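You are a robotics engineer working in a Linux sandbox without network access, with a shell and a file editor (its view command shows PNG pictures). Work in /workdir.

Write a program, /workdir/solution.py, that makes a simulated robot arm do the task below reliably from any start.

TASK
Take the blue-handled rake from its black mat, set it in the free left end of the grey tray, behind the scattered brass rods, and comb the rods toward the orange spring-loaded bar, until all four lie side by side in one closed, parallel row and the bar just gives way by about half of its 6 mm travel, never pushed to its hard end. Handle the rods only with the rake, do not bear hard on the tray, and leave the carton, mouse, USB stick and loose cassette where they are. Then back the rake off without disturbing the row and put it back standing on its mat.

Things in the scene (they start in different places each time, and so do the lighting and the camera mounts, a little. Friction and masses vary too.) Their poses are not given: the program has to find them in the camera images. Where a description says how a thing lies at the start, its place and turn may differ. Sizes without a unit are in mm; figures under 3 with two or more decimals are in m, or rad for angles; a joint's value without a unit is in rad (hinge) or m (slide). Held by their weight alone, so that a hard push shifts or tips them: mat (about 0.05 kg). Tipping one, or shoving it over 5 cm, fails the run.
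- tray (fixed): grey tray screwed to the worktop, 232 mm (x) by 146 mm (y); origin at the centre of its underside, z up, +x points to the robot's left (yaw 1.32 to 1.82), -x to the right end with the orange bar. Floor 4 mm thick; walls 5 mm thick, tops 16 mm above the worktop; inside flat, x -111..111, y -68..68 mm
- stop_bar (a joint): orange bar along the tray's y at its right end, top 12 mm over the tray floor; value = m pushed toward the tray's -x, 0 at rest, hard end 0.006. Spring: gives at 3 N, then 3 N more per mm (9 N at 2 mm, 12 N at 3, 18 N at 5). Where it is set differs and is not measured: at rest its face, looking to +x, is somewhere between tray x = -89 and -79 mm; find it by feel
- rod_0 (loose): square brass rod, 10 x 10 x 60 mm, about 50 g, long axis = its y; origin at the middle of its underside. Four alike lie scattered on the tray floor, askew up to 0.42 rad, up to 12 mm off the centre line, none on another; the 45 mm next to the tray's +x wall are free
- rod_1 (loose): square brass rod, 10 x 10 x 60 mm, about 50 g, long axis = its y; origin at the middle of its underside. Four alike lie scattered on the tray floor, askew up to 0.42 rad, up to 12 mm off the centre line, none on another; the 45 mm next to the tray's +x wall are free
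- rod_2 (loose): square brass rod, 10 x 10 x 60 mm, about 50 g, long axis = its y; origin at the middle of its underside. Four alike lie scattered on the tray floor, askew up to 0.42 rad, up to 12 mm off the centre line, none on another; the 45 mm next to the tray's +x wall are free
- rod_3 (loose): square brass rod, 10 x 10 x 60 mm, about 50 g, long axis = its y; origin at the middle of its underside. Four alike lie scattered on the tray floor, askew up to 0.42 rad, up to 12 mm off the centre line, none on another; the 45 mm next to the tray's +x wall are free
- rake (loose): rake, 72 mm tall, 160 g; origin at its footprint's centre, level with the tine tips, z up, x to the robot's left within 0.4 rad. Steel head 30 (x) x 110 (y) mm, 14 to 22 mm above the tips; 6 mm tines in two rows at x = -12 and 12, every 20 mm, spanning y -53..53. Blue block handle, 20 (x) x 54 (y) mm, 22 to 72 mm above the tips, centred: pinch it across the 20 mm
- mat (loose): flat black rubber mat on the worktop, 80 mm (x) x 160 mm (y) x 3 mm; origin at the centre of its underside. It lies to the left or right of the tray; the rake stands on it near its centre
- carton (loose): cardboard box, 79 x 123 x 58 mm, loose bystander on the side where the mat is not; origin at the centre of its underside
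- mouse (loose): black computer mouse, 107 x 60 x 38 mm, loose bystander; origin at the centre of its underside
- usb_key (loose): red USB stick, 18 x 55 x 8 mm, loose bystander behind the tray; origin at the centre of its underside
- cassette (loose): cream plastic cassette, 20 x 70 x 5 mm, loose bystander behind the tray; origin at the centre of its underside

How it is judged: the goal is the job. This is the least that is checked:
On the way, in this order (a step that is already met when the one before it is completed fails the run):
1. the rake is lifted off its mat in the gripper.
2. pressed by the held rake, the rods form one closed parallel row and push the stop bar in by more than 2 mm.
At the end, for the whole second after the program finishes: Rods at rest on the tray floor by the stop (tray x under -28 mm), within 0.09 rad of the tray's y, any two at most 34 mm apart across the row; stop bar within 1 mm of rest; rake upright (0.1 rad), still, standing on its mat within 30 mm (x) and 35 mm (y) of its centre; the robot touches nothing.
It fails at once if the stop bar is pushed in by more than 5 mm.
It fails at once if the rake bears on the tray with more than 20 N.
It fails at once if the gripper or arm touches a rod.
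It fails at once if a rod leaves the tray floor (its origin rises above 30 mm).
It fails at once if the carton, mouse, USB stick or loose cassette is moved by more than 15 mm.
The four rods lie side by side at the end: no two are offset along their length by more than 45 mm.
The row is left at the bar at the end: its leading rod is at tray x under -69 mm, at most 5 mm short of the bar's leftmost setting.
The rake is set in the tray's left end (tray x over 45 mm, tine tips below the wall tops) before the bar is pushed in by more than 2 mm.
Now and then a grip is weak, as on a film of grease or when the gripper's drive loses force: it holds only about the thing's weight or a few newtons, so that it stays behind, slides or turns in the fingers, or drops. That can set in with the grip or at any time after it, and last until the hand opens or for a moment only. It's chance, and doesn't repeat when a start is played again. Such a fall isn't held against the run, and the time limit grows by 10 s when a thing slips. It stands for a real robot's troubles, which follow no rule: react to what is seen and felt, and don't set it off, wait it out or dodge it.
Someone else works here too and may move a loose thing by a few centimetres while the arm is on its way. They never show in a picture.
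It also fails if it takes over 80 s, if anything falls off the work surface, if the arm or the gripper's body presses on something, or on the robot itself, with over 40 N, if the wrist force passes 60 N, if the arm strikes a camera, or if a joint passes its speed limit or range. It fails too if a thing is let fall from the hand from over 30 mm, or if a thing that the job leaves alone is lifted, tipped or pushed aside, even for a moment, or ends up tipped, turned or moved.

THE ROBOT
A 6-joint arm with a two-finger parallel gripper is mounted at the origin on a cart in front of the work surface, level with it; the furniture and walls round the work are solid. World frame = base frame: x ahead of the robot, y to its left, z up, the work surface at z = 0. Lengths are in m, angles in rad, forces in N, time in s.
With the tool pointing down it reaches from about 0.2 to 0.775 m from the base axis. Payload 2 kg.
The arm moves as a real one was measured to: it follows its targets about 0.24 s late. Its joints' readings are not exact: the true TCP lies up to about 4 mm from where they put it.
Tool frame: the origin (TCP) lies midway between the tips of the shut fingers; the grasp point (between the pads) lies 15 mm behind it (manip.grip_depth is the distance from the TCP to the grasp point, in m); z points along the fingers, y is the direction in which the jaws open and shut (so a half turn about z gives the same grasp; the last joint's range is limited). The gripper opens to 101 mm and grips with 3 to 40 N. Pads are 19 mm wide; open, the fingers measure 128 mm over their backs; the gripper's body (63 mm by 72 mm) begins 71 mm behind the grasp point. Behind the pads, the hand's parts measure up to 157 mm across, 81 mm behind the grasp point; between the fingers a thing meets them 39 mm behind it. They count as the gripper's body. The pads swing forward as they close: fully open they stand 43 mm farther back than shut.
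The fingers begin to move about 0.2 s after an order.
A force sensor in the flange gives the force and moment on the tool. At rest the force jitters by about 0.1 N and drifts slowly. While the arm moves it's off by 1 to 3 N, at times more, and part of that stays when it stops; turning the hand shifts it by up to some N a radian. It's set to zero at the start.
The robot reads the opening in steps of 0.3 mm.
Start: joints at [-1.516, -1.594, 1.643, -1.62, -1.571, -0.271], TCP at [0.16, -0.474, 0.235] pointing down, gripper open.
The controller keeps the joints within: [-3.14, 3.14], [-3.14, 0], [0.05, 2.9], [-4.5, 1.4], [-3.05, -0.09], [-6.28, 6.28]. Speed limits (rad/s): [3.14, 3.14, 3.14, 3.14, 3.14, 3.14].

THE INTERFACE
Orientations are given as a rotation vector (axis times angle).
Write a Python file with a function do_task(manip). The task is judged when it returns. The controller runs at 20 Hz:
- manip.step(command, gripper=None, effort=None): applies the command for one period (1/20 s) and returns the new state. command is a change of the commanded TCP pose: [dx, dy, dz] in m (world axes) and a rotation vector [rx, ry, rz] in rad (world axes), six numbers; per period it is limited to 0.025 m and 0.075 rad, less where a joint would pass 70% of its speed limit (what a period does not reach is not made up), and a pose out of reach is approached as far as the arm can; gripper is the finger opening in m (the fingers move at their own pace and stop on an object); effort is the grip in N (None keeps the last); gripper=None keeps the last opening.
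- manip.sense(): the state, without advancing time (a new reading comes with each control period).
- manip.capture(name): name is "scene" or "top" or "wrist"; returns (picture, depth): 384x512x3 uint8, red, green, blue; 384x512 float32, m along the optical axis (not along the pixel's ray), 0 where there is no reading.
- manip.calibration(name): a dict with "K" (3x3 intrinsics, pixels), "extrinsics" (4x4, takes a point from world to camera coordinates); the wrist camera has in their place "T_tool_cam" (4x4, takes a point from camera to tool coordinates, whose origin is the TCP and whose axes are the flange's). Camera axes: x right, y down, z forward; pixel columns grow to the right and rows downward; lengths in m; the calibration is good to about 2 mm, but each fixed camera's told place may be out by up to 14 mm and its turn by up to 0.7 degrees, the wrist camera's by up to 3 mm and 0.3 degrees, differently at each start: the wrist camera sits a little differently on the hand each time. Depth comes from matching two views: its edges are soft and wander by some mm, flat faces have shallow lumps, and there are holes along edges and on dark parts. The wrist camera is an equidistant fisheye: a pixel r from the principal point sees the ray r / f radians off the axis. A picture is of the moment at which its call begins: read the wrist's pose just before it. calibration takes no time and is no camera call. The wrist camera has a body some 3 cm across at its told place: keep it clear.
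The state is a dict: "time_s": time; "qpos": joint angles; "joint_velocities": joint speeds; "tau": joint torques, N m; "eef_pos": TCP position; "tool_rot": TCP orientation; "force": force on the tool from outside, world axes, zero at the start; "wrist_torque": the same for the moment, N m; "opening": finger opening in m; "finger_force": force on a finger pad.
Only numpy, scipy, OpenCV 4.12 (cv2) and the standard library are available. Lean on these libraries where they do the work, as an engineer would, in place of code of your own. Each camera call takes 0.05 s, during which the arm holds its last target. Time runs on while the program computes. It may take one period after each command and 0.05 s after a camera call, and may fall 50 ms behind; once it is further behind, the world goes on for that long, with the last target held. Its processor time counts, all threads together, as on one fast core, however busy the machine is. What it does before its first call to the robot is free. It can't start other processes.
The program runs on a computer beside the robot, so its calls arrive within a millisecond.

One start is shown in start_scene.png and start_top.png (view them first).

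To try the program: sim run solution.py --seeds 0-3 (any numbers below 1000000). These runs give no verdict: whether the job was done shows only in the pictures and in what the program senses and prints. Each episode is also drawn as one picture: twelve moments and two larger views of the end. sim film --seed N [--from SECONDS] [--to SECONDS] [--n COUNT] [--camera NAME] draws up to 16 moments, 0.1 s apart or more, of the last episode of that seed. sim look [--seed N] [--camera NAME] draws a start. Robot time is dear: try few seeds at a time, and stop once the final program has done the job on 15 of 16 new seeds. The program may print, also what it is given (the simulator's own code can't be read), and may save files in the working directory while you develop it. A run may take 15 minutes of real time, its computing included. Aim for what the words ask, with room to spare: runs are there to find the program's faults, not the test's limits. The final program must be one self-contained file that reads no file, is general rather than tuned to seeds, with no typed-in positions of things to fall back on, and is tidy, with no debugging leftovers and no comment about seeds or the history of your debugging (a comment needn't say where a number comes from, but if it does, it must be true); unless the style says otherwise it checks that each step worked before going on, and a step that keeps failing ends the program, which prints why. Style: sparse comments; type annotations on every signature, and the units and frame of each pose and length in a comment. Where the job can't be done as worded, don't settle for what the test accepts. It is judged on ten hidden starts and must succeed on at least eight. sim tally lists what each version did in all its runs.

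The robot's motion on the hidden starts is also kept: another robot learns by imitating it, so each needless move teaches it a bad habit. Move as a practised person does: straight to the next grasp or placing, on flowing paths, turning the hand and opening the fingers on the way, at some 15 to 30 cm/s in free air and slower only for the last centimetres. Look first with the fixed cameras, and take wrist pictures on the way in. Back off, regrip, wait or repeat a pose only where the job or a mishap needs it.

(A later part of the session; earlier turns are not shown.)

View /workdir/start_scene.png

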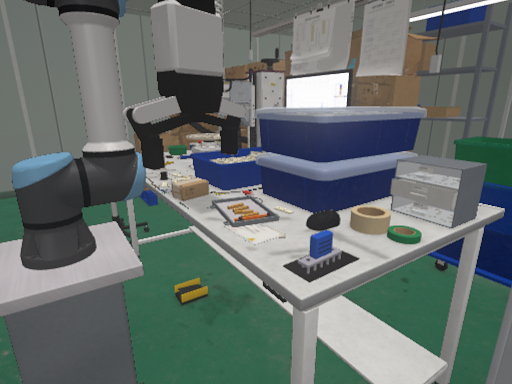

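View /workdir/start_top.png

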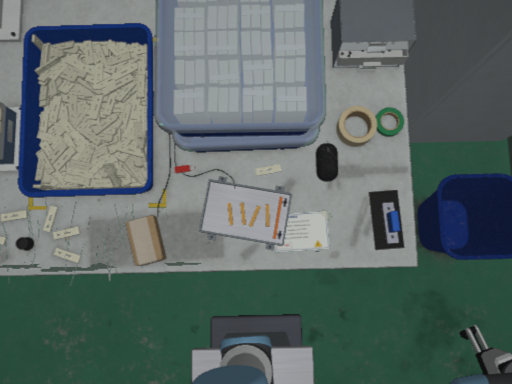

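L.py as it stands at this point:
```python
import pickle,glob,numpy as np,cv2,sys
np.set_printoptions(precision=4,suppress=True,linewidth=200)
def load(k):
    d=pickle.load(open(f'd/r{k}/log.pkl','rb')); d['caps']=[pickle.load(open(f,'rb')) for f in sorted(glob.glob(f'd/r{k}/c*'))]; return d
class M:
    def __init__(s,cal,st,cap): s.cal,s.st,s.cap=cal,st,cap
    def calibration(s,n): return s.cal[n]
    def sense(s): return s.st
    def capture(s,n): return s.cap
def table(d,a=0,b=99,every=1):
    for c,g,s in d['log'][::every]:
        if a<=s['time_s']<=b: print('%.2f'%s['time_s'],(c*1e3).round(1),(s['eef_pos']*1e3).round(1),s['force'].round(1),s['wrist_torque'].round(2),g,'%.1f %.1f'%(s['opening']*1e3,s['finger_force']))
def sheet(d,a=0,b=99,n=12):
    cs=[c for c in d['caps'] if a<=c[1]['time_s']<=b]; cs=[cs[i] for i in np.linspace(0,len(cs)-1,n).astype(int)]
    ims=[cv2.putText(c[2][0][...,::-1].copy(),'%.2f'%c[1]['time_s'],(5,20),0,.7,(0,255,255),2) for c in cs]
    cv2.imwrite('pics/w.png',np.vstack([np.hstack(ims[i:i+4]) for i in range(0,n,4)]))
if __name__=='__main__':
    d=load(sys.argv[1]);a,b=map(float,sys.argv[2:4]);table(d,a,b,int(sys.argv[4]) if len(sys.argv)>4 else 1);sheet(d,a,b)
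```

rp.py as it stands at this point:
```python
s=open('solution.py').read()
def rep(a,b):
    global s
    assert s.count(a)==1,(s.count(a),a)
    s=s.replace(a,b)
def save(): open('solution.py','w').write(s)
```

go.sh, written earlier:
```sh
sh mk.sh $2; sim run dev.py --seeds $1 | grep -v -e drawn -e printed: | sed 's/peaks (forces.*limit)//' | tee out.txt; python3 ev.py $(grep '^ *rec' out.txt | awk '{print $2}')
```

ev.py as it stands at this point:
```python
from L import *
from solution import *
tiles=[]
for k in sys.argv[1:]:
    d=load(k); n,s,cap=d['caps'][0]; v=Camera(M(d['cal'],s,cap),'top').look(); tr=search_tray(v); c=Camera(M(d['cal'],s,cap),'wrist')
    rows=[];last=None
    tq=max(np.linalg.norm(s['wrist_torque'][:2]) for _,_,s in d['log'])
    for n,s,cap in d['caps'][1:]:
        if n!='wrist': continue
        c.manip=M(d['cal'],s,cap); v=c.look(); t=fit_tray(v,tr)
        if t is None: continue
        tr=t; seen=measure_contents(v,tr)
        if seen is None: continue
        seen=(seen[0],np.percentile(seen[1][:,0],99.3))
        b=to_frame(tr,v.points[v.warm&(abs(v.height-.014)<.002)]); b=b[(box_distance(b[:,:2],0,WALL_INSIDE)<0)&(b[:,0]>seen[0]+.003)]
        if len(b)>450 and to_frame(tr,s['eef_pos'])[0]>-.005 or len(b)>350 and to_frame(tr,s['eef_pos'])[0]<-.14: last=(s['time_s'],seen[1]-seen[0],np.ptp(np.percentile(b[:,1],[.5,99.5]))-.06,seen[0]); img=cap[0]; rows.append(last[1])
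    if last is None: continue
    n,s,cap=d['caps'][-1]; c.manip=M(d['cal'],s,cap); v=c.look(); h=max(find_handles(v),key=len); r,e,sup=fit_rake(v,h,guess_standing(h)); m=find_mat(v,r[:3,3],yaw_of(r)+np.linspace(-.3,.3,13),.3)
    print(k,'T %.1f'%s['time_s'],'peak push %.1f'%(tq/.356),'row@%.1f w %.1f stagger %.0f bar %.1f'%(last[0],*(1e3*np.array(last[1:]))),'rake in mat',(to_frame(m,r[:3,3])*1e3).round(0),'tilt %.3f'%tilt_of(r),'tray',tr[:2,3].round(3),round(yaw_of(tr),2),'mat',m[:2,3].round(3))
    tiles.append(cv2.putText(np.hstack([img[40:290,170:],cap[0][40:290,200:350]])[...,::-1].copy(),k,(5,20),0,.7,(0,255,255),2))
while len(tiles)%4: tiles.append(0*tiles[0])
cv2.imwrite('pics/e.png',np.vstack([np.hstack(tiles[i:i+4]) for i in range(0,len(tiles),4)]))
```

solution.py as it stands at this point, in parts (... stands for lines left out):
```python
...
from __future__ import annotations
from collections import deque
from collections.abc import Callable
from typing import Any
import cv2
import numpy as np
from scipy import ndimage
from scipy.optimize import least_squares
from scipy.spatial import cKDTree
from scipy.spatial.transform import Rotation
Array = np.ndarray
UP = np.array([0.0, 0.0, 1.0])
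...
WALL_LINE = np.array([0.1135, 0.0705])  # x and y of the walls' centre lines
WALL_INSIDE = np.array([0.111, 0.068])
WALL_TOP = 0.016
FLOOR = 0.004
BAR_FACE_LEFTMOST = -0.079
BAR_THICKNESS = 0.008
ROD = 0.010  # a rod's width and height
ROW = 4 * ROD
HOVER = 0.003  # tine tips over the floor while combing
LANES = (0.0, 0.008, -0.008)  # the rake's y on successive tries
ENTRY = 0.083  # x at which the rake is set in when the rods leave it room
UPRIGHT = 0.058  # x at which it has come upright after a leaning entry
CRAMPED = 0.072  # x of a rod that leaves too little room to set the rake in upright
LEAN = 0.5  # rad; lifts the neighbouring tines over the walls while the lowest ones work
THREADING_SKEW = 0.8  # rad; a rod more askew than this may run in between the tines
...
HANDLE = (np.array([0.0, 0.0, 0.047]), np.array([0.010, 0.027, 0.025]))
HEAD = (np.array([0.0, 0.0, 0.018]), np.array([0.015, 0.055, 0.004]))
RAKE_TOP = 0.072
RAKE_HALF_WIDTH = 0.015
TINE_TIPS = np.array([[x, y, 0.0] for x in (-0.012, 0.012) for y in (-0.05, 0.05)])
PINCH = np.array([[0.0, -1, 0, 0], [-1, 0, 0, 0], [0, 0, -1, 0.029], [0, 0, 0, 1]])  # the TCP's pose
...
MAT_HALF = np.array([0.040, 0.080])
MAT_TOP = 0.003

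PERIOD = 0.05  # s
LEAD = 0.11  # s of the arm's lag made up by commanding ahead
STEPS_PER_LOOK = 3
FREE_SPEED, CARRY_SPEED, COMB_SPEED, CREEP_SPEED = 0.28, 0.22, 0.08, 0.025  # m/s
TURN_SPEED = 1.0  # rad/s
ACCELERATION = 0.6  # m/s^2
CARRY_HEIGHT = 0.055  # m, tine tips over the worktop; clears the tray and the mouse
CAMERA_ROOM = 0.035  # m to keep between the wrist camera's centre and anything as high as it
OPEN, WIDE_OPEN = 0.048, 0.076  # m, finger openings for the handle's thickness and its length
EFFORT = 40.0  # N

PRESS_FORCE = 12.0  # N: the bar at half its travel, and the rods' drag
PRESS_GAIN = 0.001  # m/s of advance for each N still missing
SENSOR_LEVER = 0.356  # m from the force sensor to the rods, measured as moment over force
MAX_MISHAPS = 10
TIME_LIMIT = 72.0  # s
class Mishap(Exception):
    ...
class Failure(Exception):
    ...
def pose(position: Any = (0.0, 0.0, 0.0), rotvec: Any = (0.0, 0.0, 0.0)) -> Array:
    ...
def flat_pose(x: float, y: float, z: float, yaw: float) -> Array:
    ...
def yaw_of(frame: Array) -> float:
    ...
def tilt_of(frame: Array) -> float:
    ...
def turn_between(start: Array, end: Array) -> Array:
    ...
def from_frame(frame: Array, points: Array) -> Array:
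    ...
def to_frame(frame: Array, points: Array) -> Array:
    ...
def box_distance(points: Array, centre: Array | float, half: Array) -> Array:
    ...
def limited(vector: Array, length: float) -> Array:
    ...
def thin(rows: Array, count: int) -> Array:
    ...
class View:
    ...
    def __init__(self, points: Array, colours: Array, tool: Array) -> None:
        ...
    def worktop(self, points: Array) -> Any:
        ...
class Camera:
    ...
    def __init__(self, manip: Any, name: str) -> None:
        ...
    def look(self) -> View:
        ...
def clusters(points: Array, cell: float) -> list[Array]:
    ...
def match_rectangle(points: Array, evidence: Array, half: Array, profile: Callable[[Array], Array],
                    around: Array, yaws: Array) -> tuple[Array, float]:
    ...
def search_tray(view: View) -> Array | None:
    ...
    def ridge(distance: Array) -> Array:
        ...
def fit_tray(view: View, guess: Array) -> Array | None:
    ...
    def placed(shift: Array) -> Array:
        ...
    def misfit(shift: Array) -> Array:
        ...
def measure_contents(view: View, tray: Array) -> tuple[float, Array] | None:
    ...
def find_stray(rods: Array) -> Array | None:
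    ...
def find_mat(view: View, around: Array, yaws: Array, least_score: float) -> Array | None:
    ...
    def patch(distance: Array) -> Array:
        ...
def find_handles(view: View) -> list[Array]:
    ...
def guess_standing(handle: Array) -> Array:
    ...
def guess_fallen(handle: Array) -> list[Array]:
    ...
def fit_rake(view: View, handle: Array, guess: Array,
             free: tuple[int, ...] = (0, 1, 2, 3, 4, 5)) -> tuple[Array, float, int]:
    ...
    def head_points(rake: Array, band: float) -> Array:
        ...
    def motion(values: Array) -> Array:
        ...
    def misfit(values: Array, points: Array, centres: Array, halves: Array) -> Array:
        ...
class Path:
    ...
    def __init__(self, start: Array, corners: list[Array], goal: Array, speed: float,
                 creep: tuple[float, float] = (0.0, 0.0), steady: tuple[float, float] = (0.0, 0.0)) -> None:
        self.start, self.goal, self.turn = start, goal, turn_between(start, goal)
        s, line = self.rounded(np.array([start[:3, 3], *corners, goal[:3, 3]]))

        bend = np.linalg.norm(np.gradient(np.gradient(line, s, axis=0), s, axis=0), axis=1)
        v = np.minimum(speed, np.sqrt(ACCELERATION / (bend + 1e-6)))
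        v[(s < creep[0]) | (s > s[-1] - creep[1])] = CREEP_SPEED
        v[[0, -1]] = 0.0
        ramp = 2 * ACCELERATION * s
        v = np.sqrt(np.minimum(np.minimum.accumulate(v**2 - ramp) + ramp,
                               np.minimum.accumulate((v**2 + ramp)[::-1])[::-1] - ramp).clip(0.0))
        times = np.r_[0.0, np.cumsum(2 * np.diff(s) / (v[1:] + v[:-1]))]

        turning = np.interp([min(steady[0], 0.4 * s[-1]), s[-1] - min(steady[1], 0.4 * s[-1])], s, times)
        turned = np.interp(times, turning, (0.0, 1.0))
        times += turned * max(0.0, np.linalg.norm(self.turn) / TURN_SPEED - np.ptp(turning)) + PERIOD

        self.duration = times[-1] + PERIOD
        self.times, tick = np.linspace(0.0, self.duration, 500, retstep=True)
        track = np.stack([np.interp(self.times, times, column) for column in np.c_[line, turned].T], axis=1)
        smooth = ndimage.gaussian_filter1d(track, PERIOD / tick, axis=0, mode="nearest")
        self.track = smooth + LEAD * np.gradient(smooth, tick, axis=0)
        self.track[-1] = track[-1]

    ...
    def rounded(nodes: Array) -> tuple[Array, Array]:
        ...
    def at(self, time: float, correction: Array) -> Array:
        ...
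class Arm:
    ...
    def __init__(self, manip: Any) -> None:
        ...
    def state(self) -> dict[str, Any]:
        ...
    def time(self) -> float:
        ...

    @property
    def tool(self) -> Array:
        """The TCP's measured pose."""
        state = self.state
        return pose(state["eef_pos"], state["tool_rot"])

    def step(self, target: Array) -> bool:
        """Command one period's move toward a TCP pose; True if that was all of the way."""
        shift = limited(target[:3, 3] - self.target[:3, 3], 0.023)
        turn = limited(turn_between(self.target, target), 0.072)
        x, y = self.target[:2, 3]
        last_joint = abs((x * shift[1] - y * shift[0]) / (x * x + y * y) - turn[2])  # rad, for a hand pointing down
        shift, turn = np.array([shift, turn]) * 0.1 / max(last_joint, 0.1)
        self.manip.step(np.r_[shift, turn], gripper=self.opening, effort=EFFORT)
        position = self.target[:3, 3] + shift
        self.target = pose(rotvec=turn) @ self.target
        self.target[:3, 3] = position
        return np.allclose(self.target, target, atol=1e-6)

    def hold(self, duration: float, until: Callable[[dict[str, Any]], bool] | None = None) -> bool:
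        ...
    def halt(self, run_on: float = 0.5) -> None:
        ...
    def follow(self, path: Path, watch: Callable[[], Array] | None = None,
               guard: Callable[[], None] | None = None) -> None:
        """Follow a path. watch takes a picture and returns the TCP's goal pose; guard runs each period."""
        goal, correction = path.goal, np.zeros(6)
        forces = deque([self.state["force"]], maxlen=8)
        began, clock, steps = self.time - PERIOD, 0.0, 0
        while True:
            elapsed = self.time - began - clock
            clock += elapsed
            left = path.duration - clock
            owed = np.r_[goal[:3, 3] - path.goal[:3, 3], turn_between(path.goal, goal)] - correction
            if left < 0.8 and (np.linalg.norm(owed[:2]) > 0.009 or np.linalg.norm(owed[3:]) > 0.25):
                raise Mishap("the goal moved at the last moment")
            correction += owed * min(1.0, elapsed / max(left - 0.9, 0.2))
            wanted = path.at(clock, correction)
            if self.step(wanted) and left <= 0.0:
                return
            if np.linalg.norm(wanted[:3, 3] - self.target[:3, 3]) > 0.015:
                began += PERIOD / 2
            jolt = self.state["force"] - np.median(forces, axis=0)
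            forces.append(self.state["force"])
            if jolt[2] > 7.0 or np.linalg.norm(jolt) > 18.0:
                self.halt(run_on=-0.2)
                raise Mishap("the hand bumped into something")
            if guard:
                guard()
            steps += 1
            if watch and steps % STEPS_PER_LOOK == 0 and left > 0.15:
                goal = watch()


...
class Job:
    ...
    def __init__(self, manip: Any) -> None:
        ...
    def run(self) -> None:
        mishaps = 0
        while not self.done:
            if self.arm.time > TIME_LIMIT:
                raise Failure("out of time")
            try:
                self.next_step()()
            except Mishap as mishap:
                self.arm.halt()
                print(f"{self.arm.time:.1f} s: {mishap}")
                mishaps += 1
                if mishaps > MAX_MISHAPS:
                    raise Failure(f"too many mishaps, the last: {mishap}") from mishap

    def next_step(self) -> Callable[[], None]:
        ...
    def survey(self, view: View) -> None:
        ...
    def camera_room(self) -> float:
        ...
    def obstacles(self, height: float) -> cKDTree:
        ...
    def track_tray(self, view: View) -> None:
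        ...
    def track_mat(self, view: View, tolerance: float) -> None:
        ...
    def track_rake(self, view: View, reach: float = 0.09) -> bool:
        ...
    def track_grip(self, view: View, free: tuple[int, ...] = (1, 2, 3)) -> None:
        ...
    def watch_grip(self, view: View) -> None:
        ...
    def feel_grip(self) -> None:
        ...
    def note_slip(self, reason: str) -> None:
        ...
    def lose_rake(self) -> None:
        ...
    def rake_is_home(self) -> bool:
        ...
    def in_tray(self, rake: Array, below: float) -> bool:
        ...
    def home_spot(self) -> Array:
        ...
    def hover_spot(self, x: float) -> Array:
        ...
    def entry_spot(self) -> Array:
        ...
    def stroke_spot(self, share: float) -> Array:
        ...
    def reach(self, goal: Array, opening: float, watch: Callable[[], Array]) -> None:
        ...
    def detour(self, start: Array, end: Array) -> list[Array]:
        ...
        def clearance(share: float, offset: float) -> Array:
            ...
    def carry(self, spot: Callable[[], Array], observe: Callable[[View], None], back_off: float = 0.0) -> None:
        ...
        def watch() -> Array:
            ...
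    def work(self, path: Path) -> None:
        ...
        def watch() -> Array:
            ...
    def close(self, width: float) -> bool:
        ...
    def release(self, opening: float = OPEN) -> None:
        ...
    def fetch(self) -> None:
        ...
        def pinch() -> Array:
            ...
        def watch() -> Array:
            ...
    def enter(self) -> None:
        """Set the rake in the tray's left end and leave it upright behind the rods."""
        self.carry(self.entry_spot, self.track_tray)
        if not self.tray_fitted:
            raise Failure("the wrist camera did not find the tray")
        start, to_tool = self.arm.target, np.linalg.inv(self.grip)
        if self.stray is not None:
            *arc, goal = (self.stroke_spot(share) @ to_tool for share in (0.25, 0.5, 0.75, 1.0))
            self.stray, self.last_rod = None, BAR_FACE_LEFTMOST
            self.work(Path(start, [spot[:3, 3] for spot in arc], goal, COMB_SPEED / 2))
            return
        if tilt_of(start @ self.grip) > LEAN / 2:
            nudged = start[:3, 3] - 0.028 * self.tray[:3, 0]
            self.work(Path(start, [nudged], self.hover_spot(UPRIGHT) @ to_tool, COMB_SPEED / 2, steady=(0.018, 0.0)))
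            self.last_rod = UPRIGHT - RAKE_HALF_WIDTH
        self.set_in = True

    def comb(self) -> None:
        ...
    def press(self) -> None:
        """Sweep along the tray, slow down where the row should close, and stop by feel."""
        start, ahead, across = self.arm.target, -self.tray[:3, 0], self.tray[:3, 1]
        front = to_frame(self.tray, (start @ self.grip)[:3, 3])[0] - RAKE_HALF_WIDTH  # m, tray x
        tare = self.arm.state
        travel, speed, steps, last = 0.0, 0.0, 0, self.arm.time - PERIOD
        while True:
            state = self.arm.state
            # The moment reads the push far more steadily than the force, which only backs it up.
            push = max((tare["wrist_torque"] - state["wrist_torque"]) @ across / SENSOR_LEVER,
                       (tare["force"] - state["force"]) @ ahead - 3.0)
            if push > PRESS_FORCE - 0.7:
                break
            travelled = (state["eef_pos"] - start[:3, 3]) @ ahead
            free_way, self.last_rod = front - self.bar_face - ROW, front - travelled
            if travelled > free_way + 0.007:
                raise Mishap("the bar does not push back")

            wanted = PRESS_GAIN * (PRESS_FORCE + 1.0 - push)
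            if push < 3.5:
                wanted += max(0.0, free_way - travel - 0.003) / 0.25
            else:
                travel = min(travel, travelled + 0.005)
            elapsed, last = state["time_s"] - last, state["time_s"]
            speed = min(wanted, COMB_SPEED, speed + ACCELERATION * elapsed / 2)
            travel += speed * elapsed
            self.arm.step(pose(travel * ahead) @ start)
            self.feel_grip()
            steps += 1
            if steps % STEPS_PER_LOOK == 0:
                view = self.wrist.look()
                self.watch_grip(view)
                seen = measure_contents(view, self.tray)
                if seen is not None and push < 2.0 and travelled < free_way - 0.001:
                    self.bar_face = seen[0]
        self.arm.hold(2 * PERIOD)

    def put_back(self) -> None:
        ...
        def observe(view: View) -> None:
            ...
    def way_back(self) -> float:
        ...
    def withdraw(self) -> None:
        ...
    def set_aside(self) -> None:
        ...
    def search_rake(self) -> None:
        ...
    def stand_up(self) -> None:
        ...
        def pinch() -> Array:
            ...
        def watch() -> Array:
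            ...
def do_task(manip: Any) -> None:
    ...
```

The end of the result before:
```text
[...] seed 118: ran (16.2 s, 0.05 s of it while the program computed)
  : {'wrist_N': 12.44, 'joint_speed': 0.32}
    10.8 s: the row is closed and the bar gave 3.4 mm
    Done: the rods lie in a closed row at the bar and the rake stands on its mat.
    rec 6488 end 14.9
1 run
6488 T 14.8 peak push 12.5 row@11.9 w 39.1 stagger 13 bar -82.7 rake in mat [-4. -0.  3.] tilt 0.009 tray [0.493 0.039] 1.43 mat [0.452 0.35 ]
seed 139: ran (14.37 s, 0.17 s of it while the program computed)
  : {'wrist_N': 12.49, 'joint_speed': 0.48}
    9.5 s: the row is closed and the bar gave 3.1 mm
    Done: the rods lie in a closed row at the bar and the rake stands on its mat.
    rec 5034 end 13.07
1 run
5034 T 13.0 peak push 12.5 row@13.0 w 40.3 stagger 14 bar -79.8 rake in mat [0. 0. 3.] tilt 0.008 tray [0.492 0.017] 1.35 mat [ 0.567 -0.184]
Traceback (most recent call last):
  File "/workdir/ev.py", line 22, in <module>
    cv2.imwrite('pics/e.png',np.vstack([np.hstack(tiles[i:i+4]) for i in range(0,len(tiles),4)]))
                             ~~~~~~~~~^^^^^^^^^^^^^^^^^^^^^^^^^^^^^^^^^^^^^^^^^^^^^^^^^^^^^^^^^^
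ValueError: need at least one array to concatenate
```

```bash
cd /workdir; python3 L.py 4329 4.5 16 3; python3 pl.py 4329 7156 5034; ls pics | tail -8; sim film --seed 129 --from 5 --to 14 --n 12 --camera wrist
```

View /workdir/pics/w.png

```text
4.52 [457.2 340.1  33.8] [457.2 340.2  34.2] [-0.   0.9  1.2] [ 0.02 -0.    0.  ] 0.0 48.2 0.0
4.67 [457.2 340.1  33.8] [457.2 340.1  33.9] [-0.4  0.8  0.6] [ 0.03 -0.    0.  ] 0.0 30.3 0.0
4.87 [457.2 340.1  35. ] [457.3 340.1  34.1] [-0.9  0.9  4.6] [-0.13  0.26 -0.02] 0.0 19.3 35.8
5.07 [457.2 339.1  52.9] [457. 340.  36.] [-0.2  1.2 -1.5] [ 0.03 -0.02 -0.  ] 0.0 19.3 35.2
5.27 [458.3 320.3  78.4] [457.3 337.8  51.4] [-0.5  0.6 -1.8] [ 0.03 -0.01  0.  ] 0.0 19.3 35.2
5.47 [460.7 278.1  87.2] [458.8 320.7  72.4] [-0.4 -0.3 -0.1] [-0.23  0.11 -0.  ] 0.0 19.3 35.2
5.67 [463.1 232.   85.8] [461.3 283.7  83.3] [-0.2 -0.8 -1.4] [-0.59  0.28 -0.02] 0.0 19.3 35.2
5.87 [465.3 187.7  86.1] [463.1 241.1  84.8] [-1.   0.  -1.6] [-0.83  0.46 -0.03] 0.0 19.3 35.2
6.07 [467.6 143.2  87.3] [464.3 200.7  84.4] [-0.8  0.2 -2.2] [-1.03  0.56 -0.04] 0.0 19.3 35.2
6.27 [469.6 105.3  85. ] [465.5 162.9  84.3] [-1.2 -1.  -1.9] [-1.21  0.65 -0.04] 0.0 19.3 35.2
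6.47 [470.   96.8  69. ] [467.8 129.7  81.4] [-1.2 -0.5 -1.9] [-1.32  0.72 -0.03] 0.0 19.3 35.2
6.67 [469.9  98.9  64.6] [468.8 115.6  71.6] [-1.  -0.  -1.2] [-1.26  0.74 -0.01] 0.0 19.3 35.2
6.82 [469.9  98.9  63.6] [468.9 113.5  66.3] [-1.1 -0.7 -0.8] [-1.21  0.73 -0.01] 0.0 19.3 35.2
6.97 [468.7  97.9  64.2] [468.9 113.1  63.9] [-1.1  0.3 -0.7] [-1.19  0.73  0.01] 0.0 19.3 35.2
7.17 [461.6  91.6  64.2] [466.9 111.4  63.3] [-0.8  0.1 -1.6] [-1.2   0.73  0.  ] 0.0 19.3 35.2
7.37 [456.9  85.1  64.2] [461.9 106.6  63.2] [-0.6 -0.4 -1.3] [-1.2   0.74  0.01] 0.0 19.3 35.2
7.57 [453.8  77.7  64.2] [457.2 100.3  63.2] [-0.7  0.4 -1.6] [-1.15  0.75  0.02] 0.0 19.3 35.2
7.72 [452.9  74.9  64.2] [454.5  95.1  63.2] [-0.7  0.1 -0.9] [-1.17  0.76  0.03] 0.0 19.3 35.2
7.87 [453.3  76.1  65.5] [452.9  91.3  63.2] [-1.2 -0.3 -1.2] [-1.19  0.77  0.01] 0.0 19.3 35.2
8.07 [452.5  77.6  81.6] [452.4  90.4  65.5] [-1.2 -0.3 -1.6] [-1.2   0.73 -0.01] 0.0 19.3 35.2
8.27 [447.4  86.9  88.8] [451.2  92.4  77.8] [-1.1 -0.5 -1.4] [-1.15  0.69  0.  ] 0.0 19.3 35.2
8.47 [442.9  95.3  86.7] [446.2  99.5  83.4] [-0.1 -0.2 -1.7] [-1.    0.61  0.01] 0.0 19.3 35.2
8.67 [439.8 101.6  82.1] [440.7 107.7  82.4] [-0.5  0.4 -0.9] [-0.66  0.4   0.  ] 0.0 19.3 35.1
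8.87 [437.8 106.6  72.3] [437.2 113.9  78.7] [-0.1  1.6 -1.4] [-0.28  0.16 -0.  ] 0.0 19.3 35.1
9.07 [436.3 113.5  66.3] [435.9 119.3  69.5] [-0.   1.5 -1.1] [ 0.07 -0.08  0.  ] 0.0 19.3 35.1
9.22 [436.5 113.4  72.5] [435.4 123.9  65.5] [-0.5  0.7 -1.3] [ 0.14 -0.07 -0.  ] 0.0 19.3 35.1
9.42 [446.  109.   87.5] [436.1 126.4  71.5] [-1.   1.6 -2.4] [ 0.13  0.01 -0.  ] 0.0 19.3 35.1
9.62 [451.8 106.4  85.9] [443.3 124.2  81.9] [ 0.6  2.4 -0.3] [ 0.17 -0.15  0.01] 0.0 19.3 35.1
9.82 [456.9 104.2  85.7] [448.7 121.4  83.1] [ 0.6  1.5 -1.2] [-0.18  0.08  0.01] 0.0 19.3 35.2
10.02 [461.1 102.2  85.4] [453.1 119.3  82.3] [-0.2  1.6 -0.3] [-0.54  0.3  -0.  ] 0.0 19.3 35.2
10.22 [469.4  97.8  82. ] [457.2 117.6  81.3] [-0.4  0.9 -0.4] [-0.92  0.54  0.02] 0.0 19.3 35.2
10.42 [475.7  94.9  65.5] [465.9 113.2  78.4] [-0.8 -0.1 -0.5] [-1.18  0.68 -0.02] 0.0 19.3 35.2
10.62 [474.5  95.4  62.3] [472.4 110.   68.5] [-0.3  0.1 -0.7] [-1.21  0.72 -0.01] 0.0 19.3 35.2
10.82 [474.4  95.4  62.5] [473.3 109.5  63. ] [-1.3 -0.7 -1.4] [-1.21  0.74  0.  ] 0.0 19.3 35.2
10.97 [469.3  91.1  62.5] [473.  109.2  61.8] [-1.4 -0.  -1.3] [-1.17  0.71  0.  ] 0.0 19.3 35.2
11.17 [463.8  84.8  62.5] [469.1 105.7  61.6] [-0.7  0.4 -1.1] [-1.17  0.72  0.01] 0.0 19.3 35.2
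11.37 [460.1  77.6  62.5] [464.1 100.   61.5] [-0.7 -0.  -1.5] [-1.17  0.73  0.  ] 0.0 19.3 35.2
11.57 [458.1  71.7  62.5] [460.2  93.2  61.5] [-0.5  0.2 -0.9] [-1.16  0.72  0.01] 0.0 19.3 35.2
11.72 [458.6  73.2  62.5] [458.4  88.8  61.5] [-0.3  0.3 -0.9] [-1.19  0.73  0.  ] 0.0 19.3 35.2
11.87 [458.6  73.3  68.9] [457.8  87.6  61.9] [-0.8  0.3 -1.2] [-1.2   0.74  0.01] 0.0 19.3 35.2
12.07 [454.5  79.   88.3] [457.3  87.7  68.4] [-1.2 -0.4 -2.3] [-1.26  0.76 -0.  ] 0.0 19.3 35.2
12.27 [449.   87.1  86.9] [454.   92.1  81. ] [-1.2 -1.  -1.7] [-1.25  0.74 -0.01] 0.0 19.3 35.2
12.47 [443.1  96.2  85.1] [447.3 100.4  82.6] [-0.7 -1.2 -1.8] [-0.98  0.56 -0.01] 0.0 19.3 35.2
12.67 [440.1 102.   78. ] [441.4 108.5  81. ] [-0.2 -0.4 -0.9] [-0.59  0.34 -0.  ] 0.0 19.3 35.2
12.87 [437.4 107.   61.2] [438.  114.4  75.5] [-0.4  0.3  0.2] [-0.2  0.1 -0. ] 0.0 19.3 35.1
13.07 [437.2 108.3  39.6] [436.9 119.8  61.5] [0.2 1.8 0.2] [ 0.17 -0.1   0.  ] 0.0 19.3 35.1
13.27 [437.4 109.1  37.4] [436.5 121.6  44.7] [ 1.8 -5.2  4.3] [-2.24 -0.38  0.18] 0.0 19.3 35.9
13.47 [437.3 109.8  37.7] [437.1 121.3  38.8] [  3.5 -12.6   2.1] [-4.79 -1.2   0.68] 0.0 19.3 35.9
13.62 [438.3 105.5  37.7] [437.2 121.3  37.6] [  3.1 -12.7   2.8] [-4.98 -1.12  0.71] 0.0 19.3 36.0
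13.82 [436.1 114.8  37.7] [437.4 119.9  36.9] [ 0.4 -1.6 -0.7] [-0.69 -0.28  0.12] 0.0 19.3 35.7
14.02 [436.9 111.6  37.7] [436.9 122.9  37.3] [  4.8 -22.6   0.6] [-8.42 -1.88  0.79] 0.0 19.3 38.0
14.22 [440.3  97.2  37.7] [437.1 122.   37.2] [  3.4 -11.9  -0. ] [-4.47 -1.17  0.59] 0.0 19.3 37.1
14.47 [440.   98.4  37.7] [438.6 114.2  36.7] [-0.4  0.9 -1.4] [ 0.08 -0.06  0.  ] 0.0 19.3 36.1
14.67 [438.6 104.5  37.7] [438.7 113.7  36.7] [-0.3  1.  -1.4] [ 0.1  -0.06  0.01] 0.0 19.3 36.1
14.87 [434.9 119.8  37.7] [437.6 118.6  36.7] [ 0.5  0.8 -1.2] [ 0.1  -0.04  0.  ] 0.0 19.3 36.1
15.02 [437.5 121.5  36.8] [436.5 124.2  37.3] [  5.  -35.3   5.4] [-12.43  -1.81   0.69] 0.0 19.3 43.0
15.17 [437.  122.8  40.3] [436.9 127.2  37.8] [  0.4 -54.5  15.4] [-19.72  -0.63   1.22] 0.0 19.3 59.7
15.37 [437.  123.3  63.1] [437.7 129.2  41.1] [ 11.  -53.2  -1.5] [-19.02  -3.98   1.8 ] 0.0 19.3 68.6
15.57 [436.6 132.3  61.9] [436.2 137.   58.6] [-0.5  3.  -1.7] [ 0.35 -0.02 -0.01] 0.0 19.3 36.9
15.72 [436.6 138.8  55.7] [436.4 141.9  61.1] [ 0.5  0.2 -0.2] [ 0.11 -0.15  0.01] 0.0 19.3 36.8
15.87 [436.6 138.8  62.1] [435.5 148.9  55.8] [ 0.3  1.3 -1.8] [ 0.33 -0.15  0.  ] 0.0 19.3 36.8
film_85_129.png
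film_86_126.png
film_87_118.png
film_88_139.png
o.png
p.png
s.png
w.png
picture: /workdir/pics/part_0_129.png
```

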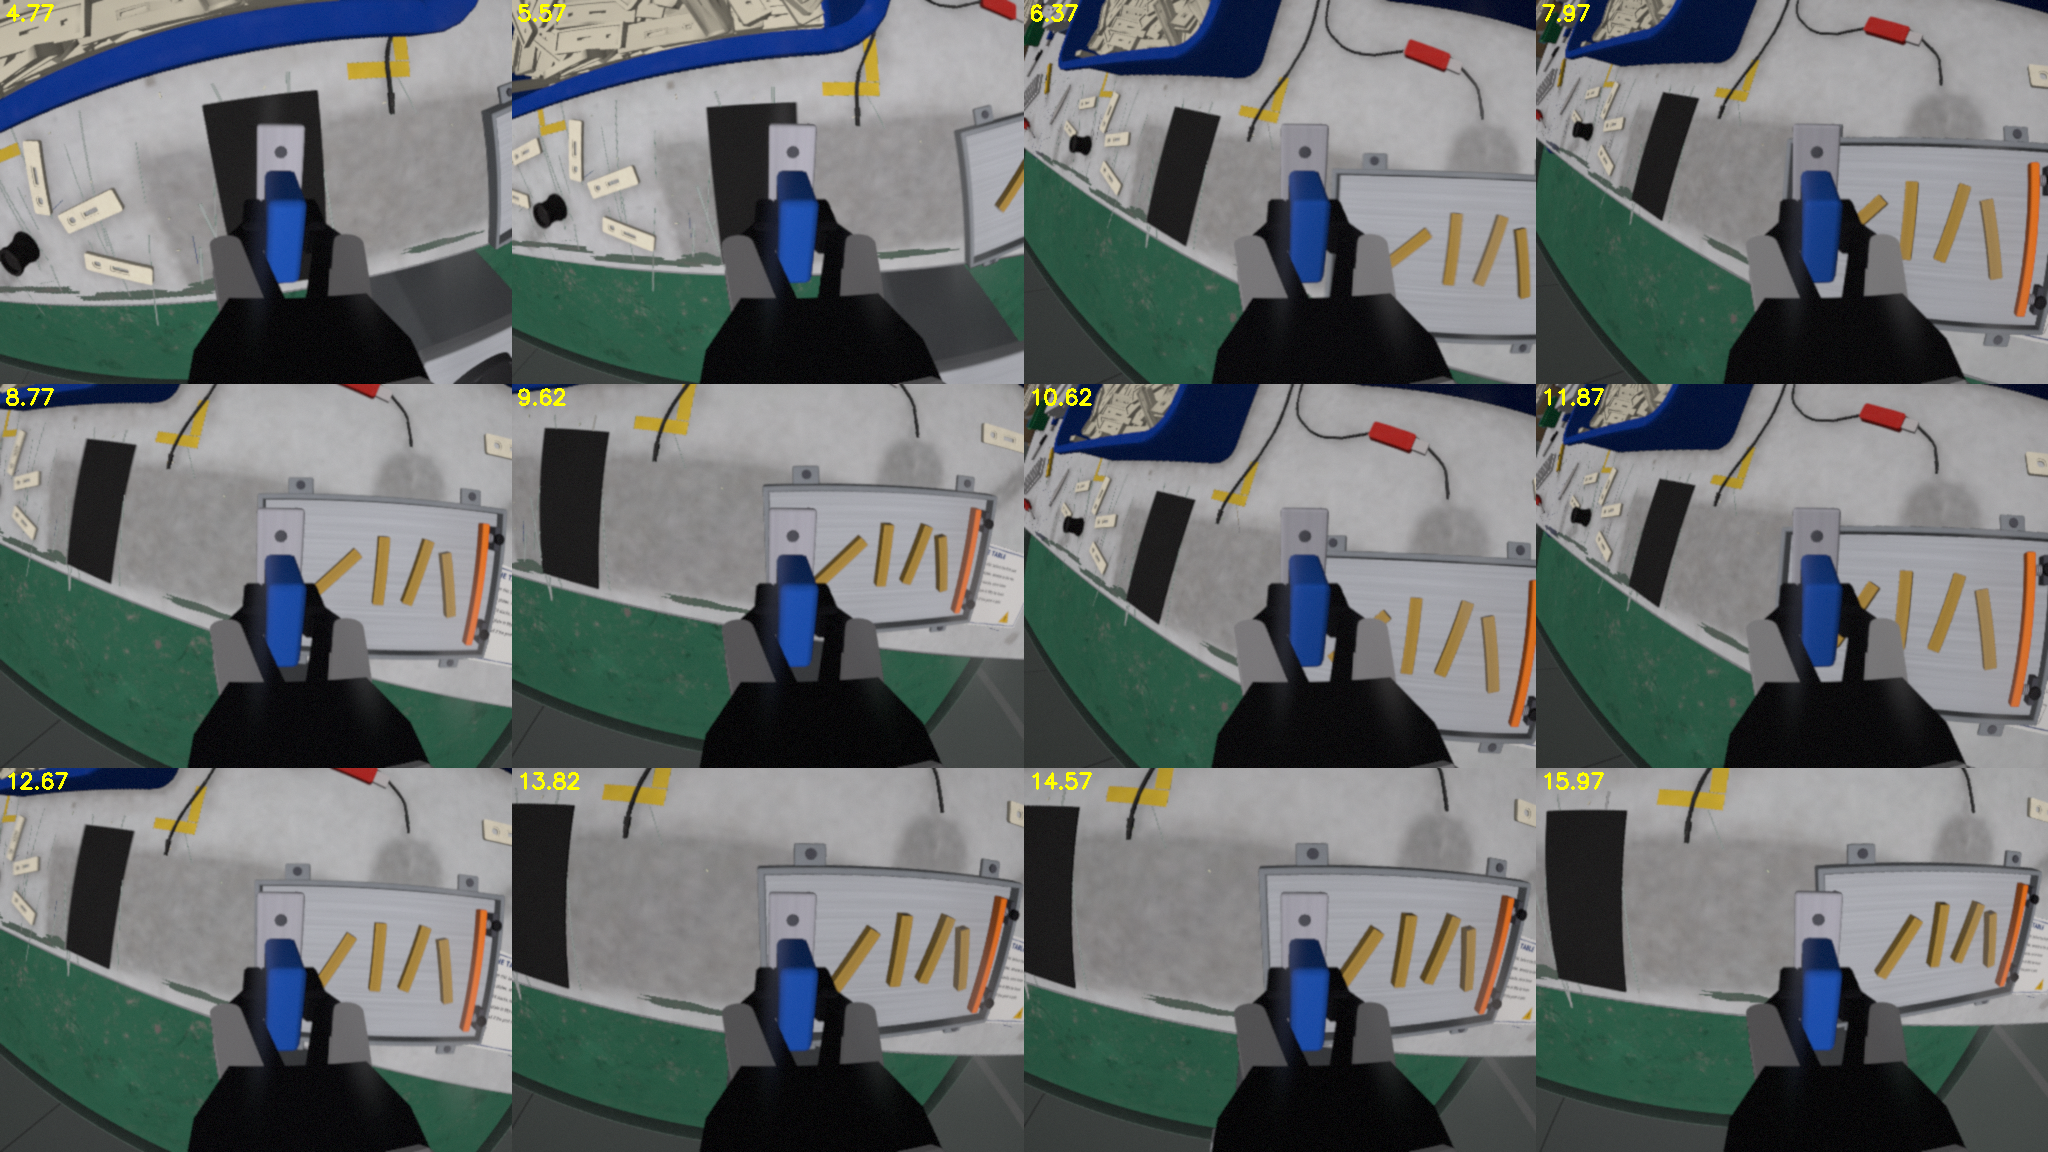

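```bash
cd /workdir; python3 - <<'E'
from rp import *
import rp
a=rp.s.index("        shift = limited(target[:3, 3] - self.target"); b=rp.s.index("        self.manip.step(np.r_[shift, turn]")
rep(rp.s[a:b],'''        if self.time > TIME_LIMIT:
            raise Failure("out of time")
        shift, turn = target[:3, 3] - self.target[:3, 3], turn_between(self.target, target)
        shift, turn = np.array([shift, turn]) / max(1.0, self.load(shift, turn))
''')
rep('''    def step(self, target: Array) -> bool:''','''    def load(self, shift: Array, turn: Array) -> float:
        """The share of a period's travel that a TCP shift (m, world) and turn (rad, world) take up.

        The controller drops what a period does not reach, so steps must keep clear of the joints' limits.
        """
        lever = -WRIST_HEIGHT * self.target[:3, 2]
        (x, y, _), sweep = self.target[:3, 3] + lever, shift + np.cross(turn, lever)
        base = (x * sweep[1] - y * sweep[0]) / (x * x + y * y)
        wrist = np.linalg.norm(turn - base * UP) + np.linalg.norm(sweep)
        return max(np.linalg.norm(shift) / 0.024, np.linalg.norm(turn) / 0.072,
                   np.linalg.norm(sweep) / 0.024, abs(base) / 0.095, wrist / 0.105)

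    def step(self, target: Array) -> bool:''')
rep("CAMERA_ROOM =","WRIST_HEIGHT = 0.42  # m from the TCP to the arm's wrist, roughly\nCAMERA_ROOM =")
rep('''            if self.arm.time > TIME_LIMIT:
                raise Failure("out of time")
            try:''','''            try:''')
rep('''                self.halt(run_on=-0.2)
''','''                self.halt(run_on=-0.2)
                self.hold(0.5)
                self.target = self.tool
''')
rep('''        times += turned * max(0.0, np.linalg.norm(self.turn) / TURN_SPEED - np.ptp(turning)) + PERIOD
''','''        sweep = np.linalg.norm(np.ptp(line, axis=0)) * (self.turn[:2] @ self.turn[:2] > 0.04)
        needed = max(np.linalg.norm(self.turn) / TURN_SPEED,
                     np.linalg.norm(goal[:3, 3] - start[:3, 3] - WRIST_HEIGHT * (goal[:3, 2] - start[:3, 2])) / FREE_SPEED)
        times += turned * max(0.0, needed - np.ptp(turning)) + PERIOD
''')
rep('''        sweep = np.linalg.norm(np.ptp(line, axis=0)) * (self.turn[:2] @ self.turn[:2] > 0.04)
        needed = max(np.linalg.norm(self.turn) / TURN_SPEED,
                     np.linalg.norm(goal[:3, 3] - start[:3, 3] - WRIST_HEIGHT * (goal[:3, 2] - start[:3, 2])) / FREE_SPEED)
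''','''        wrist_way = from_frame(goal, -WRIST_HEIGHT * UP) - from_frame(start, -WRIST_HEIGHT * UP)
        needed = max(np.linalg.norm(self.turn) / TURN_SPEED, np.linalg.norm(wrist_way) / FREE_SPEED - np.ptp(times) + np.ptp(turning) if 0 else np.linalg.norm(wrist_way) / 0.32)
''')
rep("np.linalg.norm(wrist_way) / FREE_SPEED - np.ptp(times) + np.ptp(turning) if 0 else np.linalg.norm(wrist_way) / 0.32)","np.linalg.norm(wrist_way) / WRIST_SPEED)")
rep("TURN_SPEED = 1.0  # rad/s\n","WRIST_SPEED = 0.32  # m/s\nTURN_SPEED = 1.0  # rad/s\n")
rep('''            if travelled > free_way + 0.007:
                raise Mishap("the bar does not push back")
''','''            if travelled > free_way + 0.007 or state["time_s"] > tare["time_s"] + 8.0:
                raise Mishap("the bar does not push back as it should")
''')
rep('''            self.stray, self.last_rod = None, BAR_FACE_LEFTMOST
''','''            self.stray, self.last_rod = None, to_frame(self.tray, from_frame(goal @ self.grip, TINE_TIPS[1]))[0]
''')
save()
s=open('ev.py').read()
s=s.replace("'T %.1f'%s['time_s'],","'T %.1f'%s['time_s'],'drift %.1f'%(1e3*min(np.linalg.norm(c-x['eef_pos']) for c,g,x in d['log'][-30:])),")
open('ev.py','w').write(s)
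E
for s in 129 126; do sh go.sh $s; done; python3 pl.py $(grep -l . /dev/null; ls -t d | head -2 | sed 's/r//') 7156 5034
```

View /workdir/pics/p.png

```text
seed 129: ran (18.42 s, 0.17 s of it while the program computed)
  : {'wrist_N': 12.8, 'joint_speed': 0.37}
    13.2 s: the row is closed and the bar gave 3.5 mm
    Done: the rods lie in a closed row at the bar and the rake stands on its mat.
    rec 1129 end 17.07
1 run
1129 T 17.0 drift 0.1 peak push 12.8 row@14.5 w 39.0 stagger 17 bar -80.7 rake in mat [0. 0. 3.] tilt 0.002 tray [0.485 0.014] 1.76 mat [0.456 0.276]
seed 126: ran (20.88 s, 0.13 s of it while the program computed)
  : {'wrist_N': 12.7, 'joint_speed': 0.39}
    5.1 s: the grip went weak
    15.4 s: the row is closed and the bar gave 3.4 mm
    Done: the rods lie in a closed row at the bar and the rake stands on its mat.
    rec 4329 end 19.51
1 run
4329 T 19.5 drift 0.1 peak push 12.8 row@16.5 w 38.3 stagger 10 bar -86.9 rake in mat [0. 0. 3.] tilt 0.009 tray [0.457 0.027] 1.8 mat [0.453 0.342]
```

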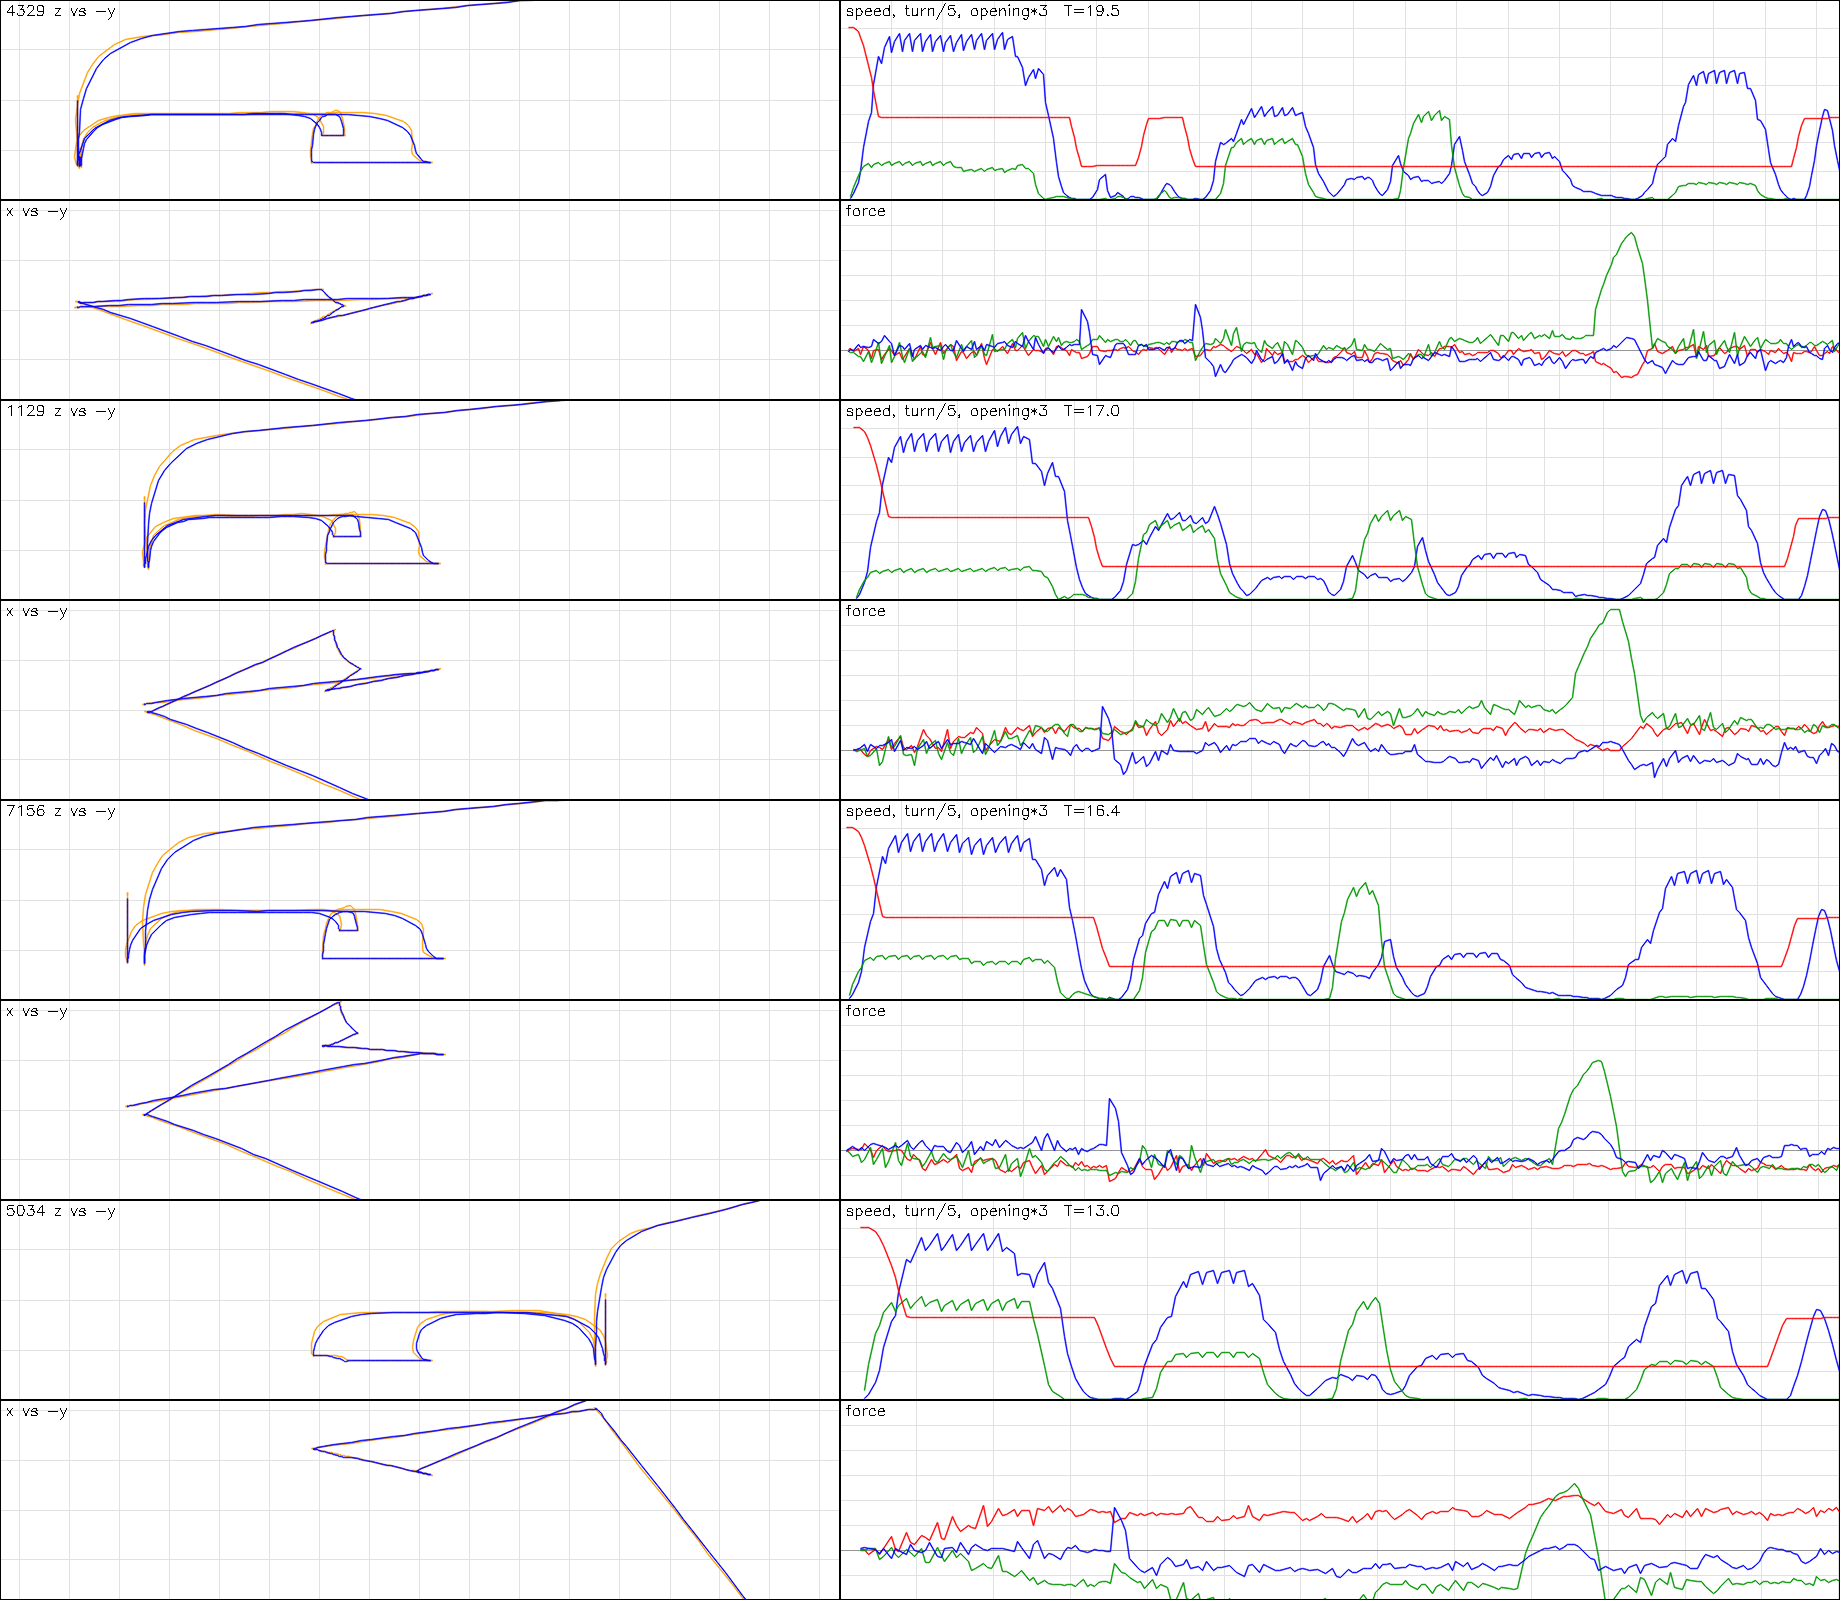

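```bash
cd /workdir; cat > fault.sh <<'E'
# seed, mode, delay after first firm grip
cat > f.txt <<F
def _fault(s,g,f):
    st=s.m.sense(); t=st['time_s']; m=s.mem
    if 't0' not in m and st['finger_force']>25: m['t0']=t+$3
    if 't0' in m and t>=m['t0'] and not m.get('over'):
        if g>0.03: m['over']=1
        elif '$2'=='drop' and t<m['t0']+.35: return .024,f
        elif '$2'=='slide' and t<m['t0']+.04: return .0215,f
        elif '$2'=='weak': return g,3.
    return g,f
if '$2' in ('drop','slide'):
    def _sense(s):
        st=dict(s.m.sense())
        if 't0' in s.mem and s.mem['t0']<st['time_s']<s.mem['t0']+.6 and not s.mem.get('over'): st['finger_force']=35.; st['opening']=.0193
        return st
    _Rec.sense=_sense
F
echo "== $*"; sh go.sh $1 f.txt 2>&1 | grep -v '1 run'
E
sh fault.sh 4 drop 0.9; sh fault.sh 5 drop 1.4; sh fault.sh 3 drop 1.05;  sh fault.sh 9 drop 1.9
```

```text
== 4 drop 0.9
seed 4: ran (15.51 s, 0.11 s of it while the program computed)
  : {'wrist_N': 12.94, 'joint_speed': 0.23}
    3.1 s: the grip went weak
    10.4 s: the row is closed and the bar gave 3.0 mm
    Done: the rods lie in a closed row at the bar and the rake stands on its mat.
    rec 9174 end 14.21
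9174 T 14.2 drift 0.1 peak push 12.8 row@14.2 w 41.5 stagger 13 bar -83.4 rake in mat [0. 0. 3.] tilt 0.007 tray [ 0.488 -0.003] 1.36 mat [ 0.434 -0.286]
== 5 drop 1.4
seed 5: ran (17.3 s, 0.05 s of it while the program computed)
  : {'wrist_N': 12.76, 'joint_speed': 0.21}
    4.7 s: the rake slid in the fingers
    12.2 s: the row is closed and the bar gave 3.5 mm
    Done: the rods lie in a closed row at the bar and the rake stands on its mat.
    rec 9688 end 16.0
9688 T 15.9 drift 0.0 peak push 12.2 row@15.9 w 40.8 stagger 13 bar -89.1 rake in mat [0. 0. 3.] tilt 0.004 tray [ 0.481 -0.016] 1.45 mat [ 0.431 -0.281]
== 3 drop 1.05
seed 3: ran (15.5 s, 0.05 s of it while the program computed)
  : {'wrist_N': 36.62, 'joint_speed': 0.51}
    5.8 s: the rake slid in the fingers
    6.0 s: the rake has left the fingers
    11.4 s: the fingers did not get hold of the fallen rake
    Stopped: the rake cannot be found
    rec 7028 end 14.2
7028 T 13.4 drift 2.7 peak push 19.6 row@5.8 w 135.3 stagger 12 bar -87.0 rake in mat [-12. -72. -46.] tilt 0.227 tray [ 0.459 -0.013] 1.61 mat [0.492 0.227]
== 9 drop 1.9
seed 9: ran (28.85 s, 0.1 s of it while the program computed)
  : {'wrist_N': 12.61, 'joint_speed': 0.52}
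    5.1 s: the rake slid in the fingers
    5.2 s: the rake has left the fingers
    23.3 s: the row is closed and the bar gave 3.5 mm
    Done: the rods lie in a closed row at the bar and the rake stands on its mat.
    rec 1146 end 27.5
1146 T 27.4 drift 1.3 peak push 12.6 row@25.6 w 39.8 stagger 20 bar -83.2 rake in mat [0. 0. 2.] tilt 0.016 tray [ 0.504 -0.024] 1.7 mat [ 0.473 -0.377]
```

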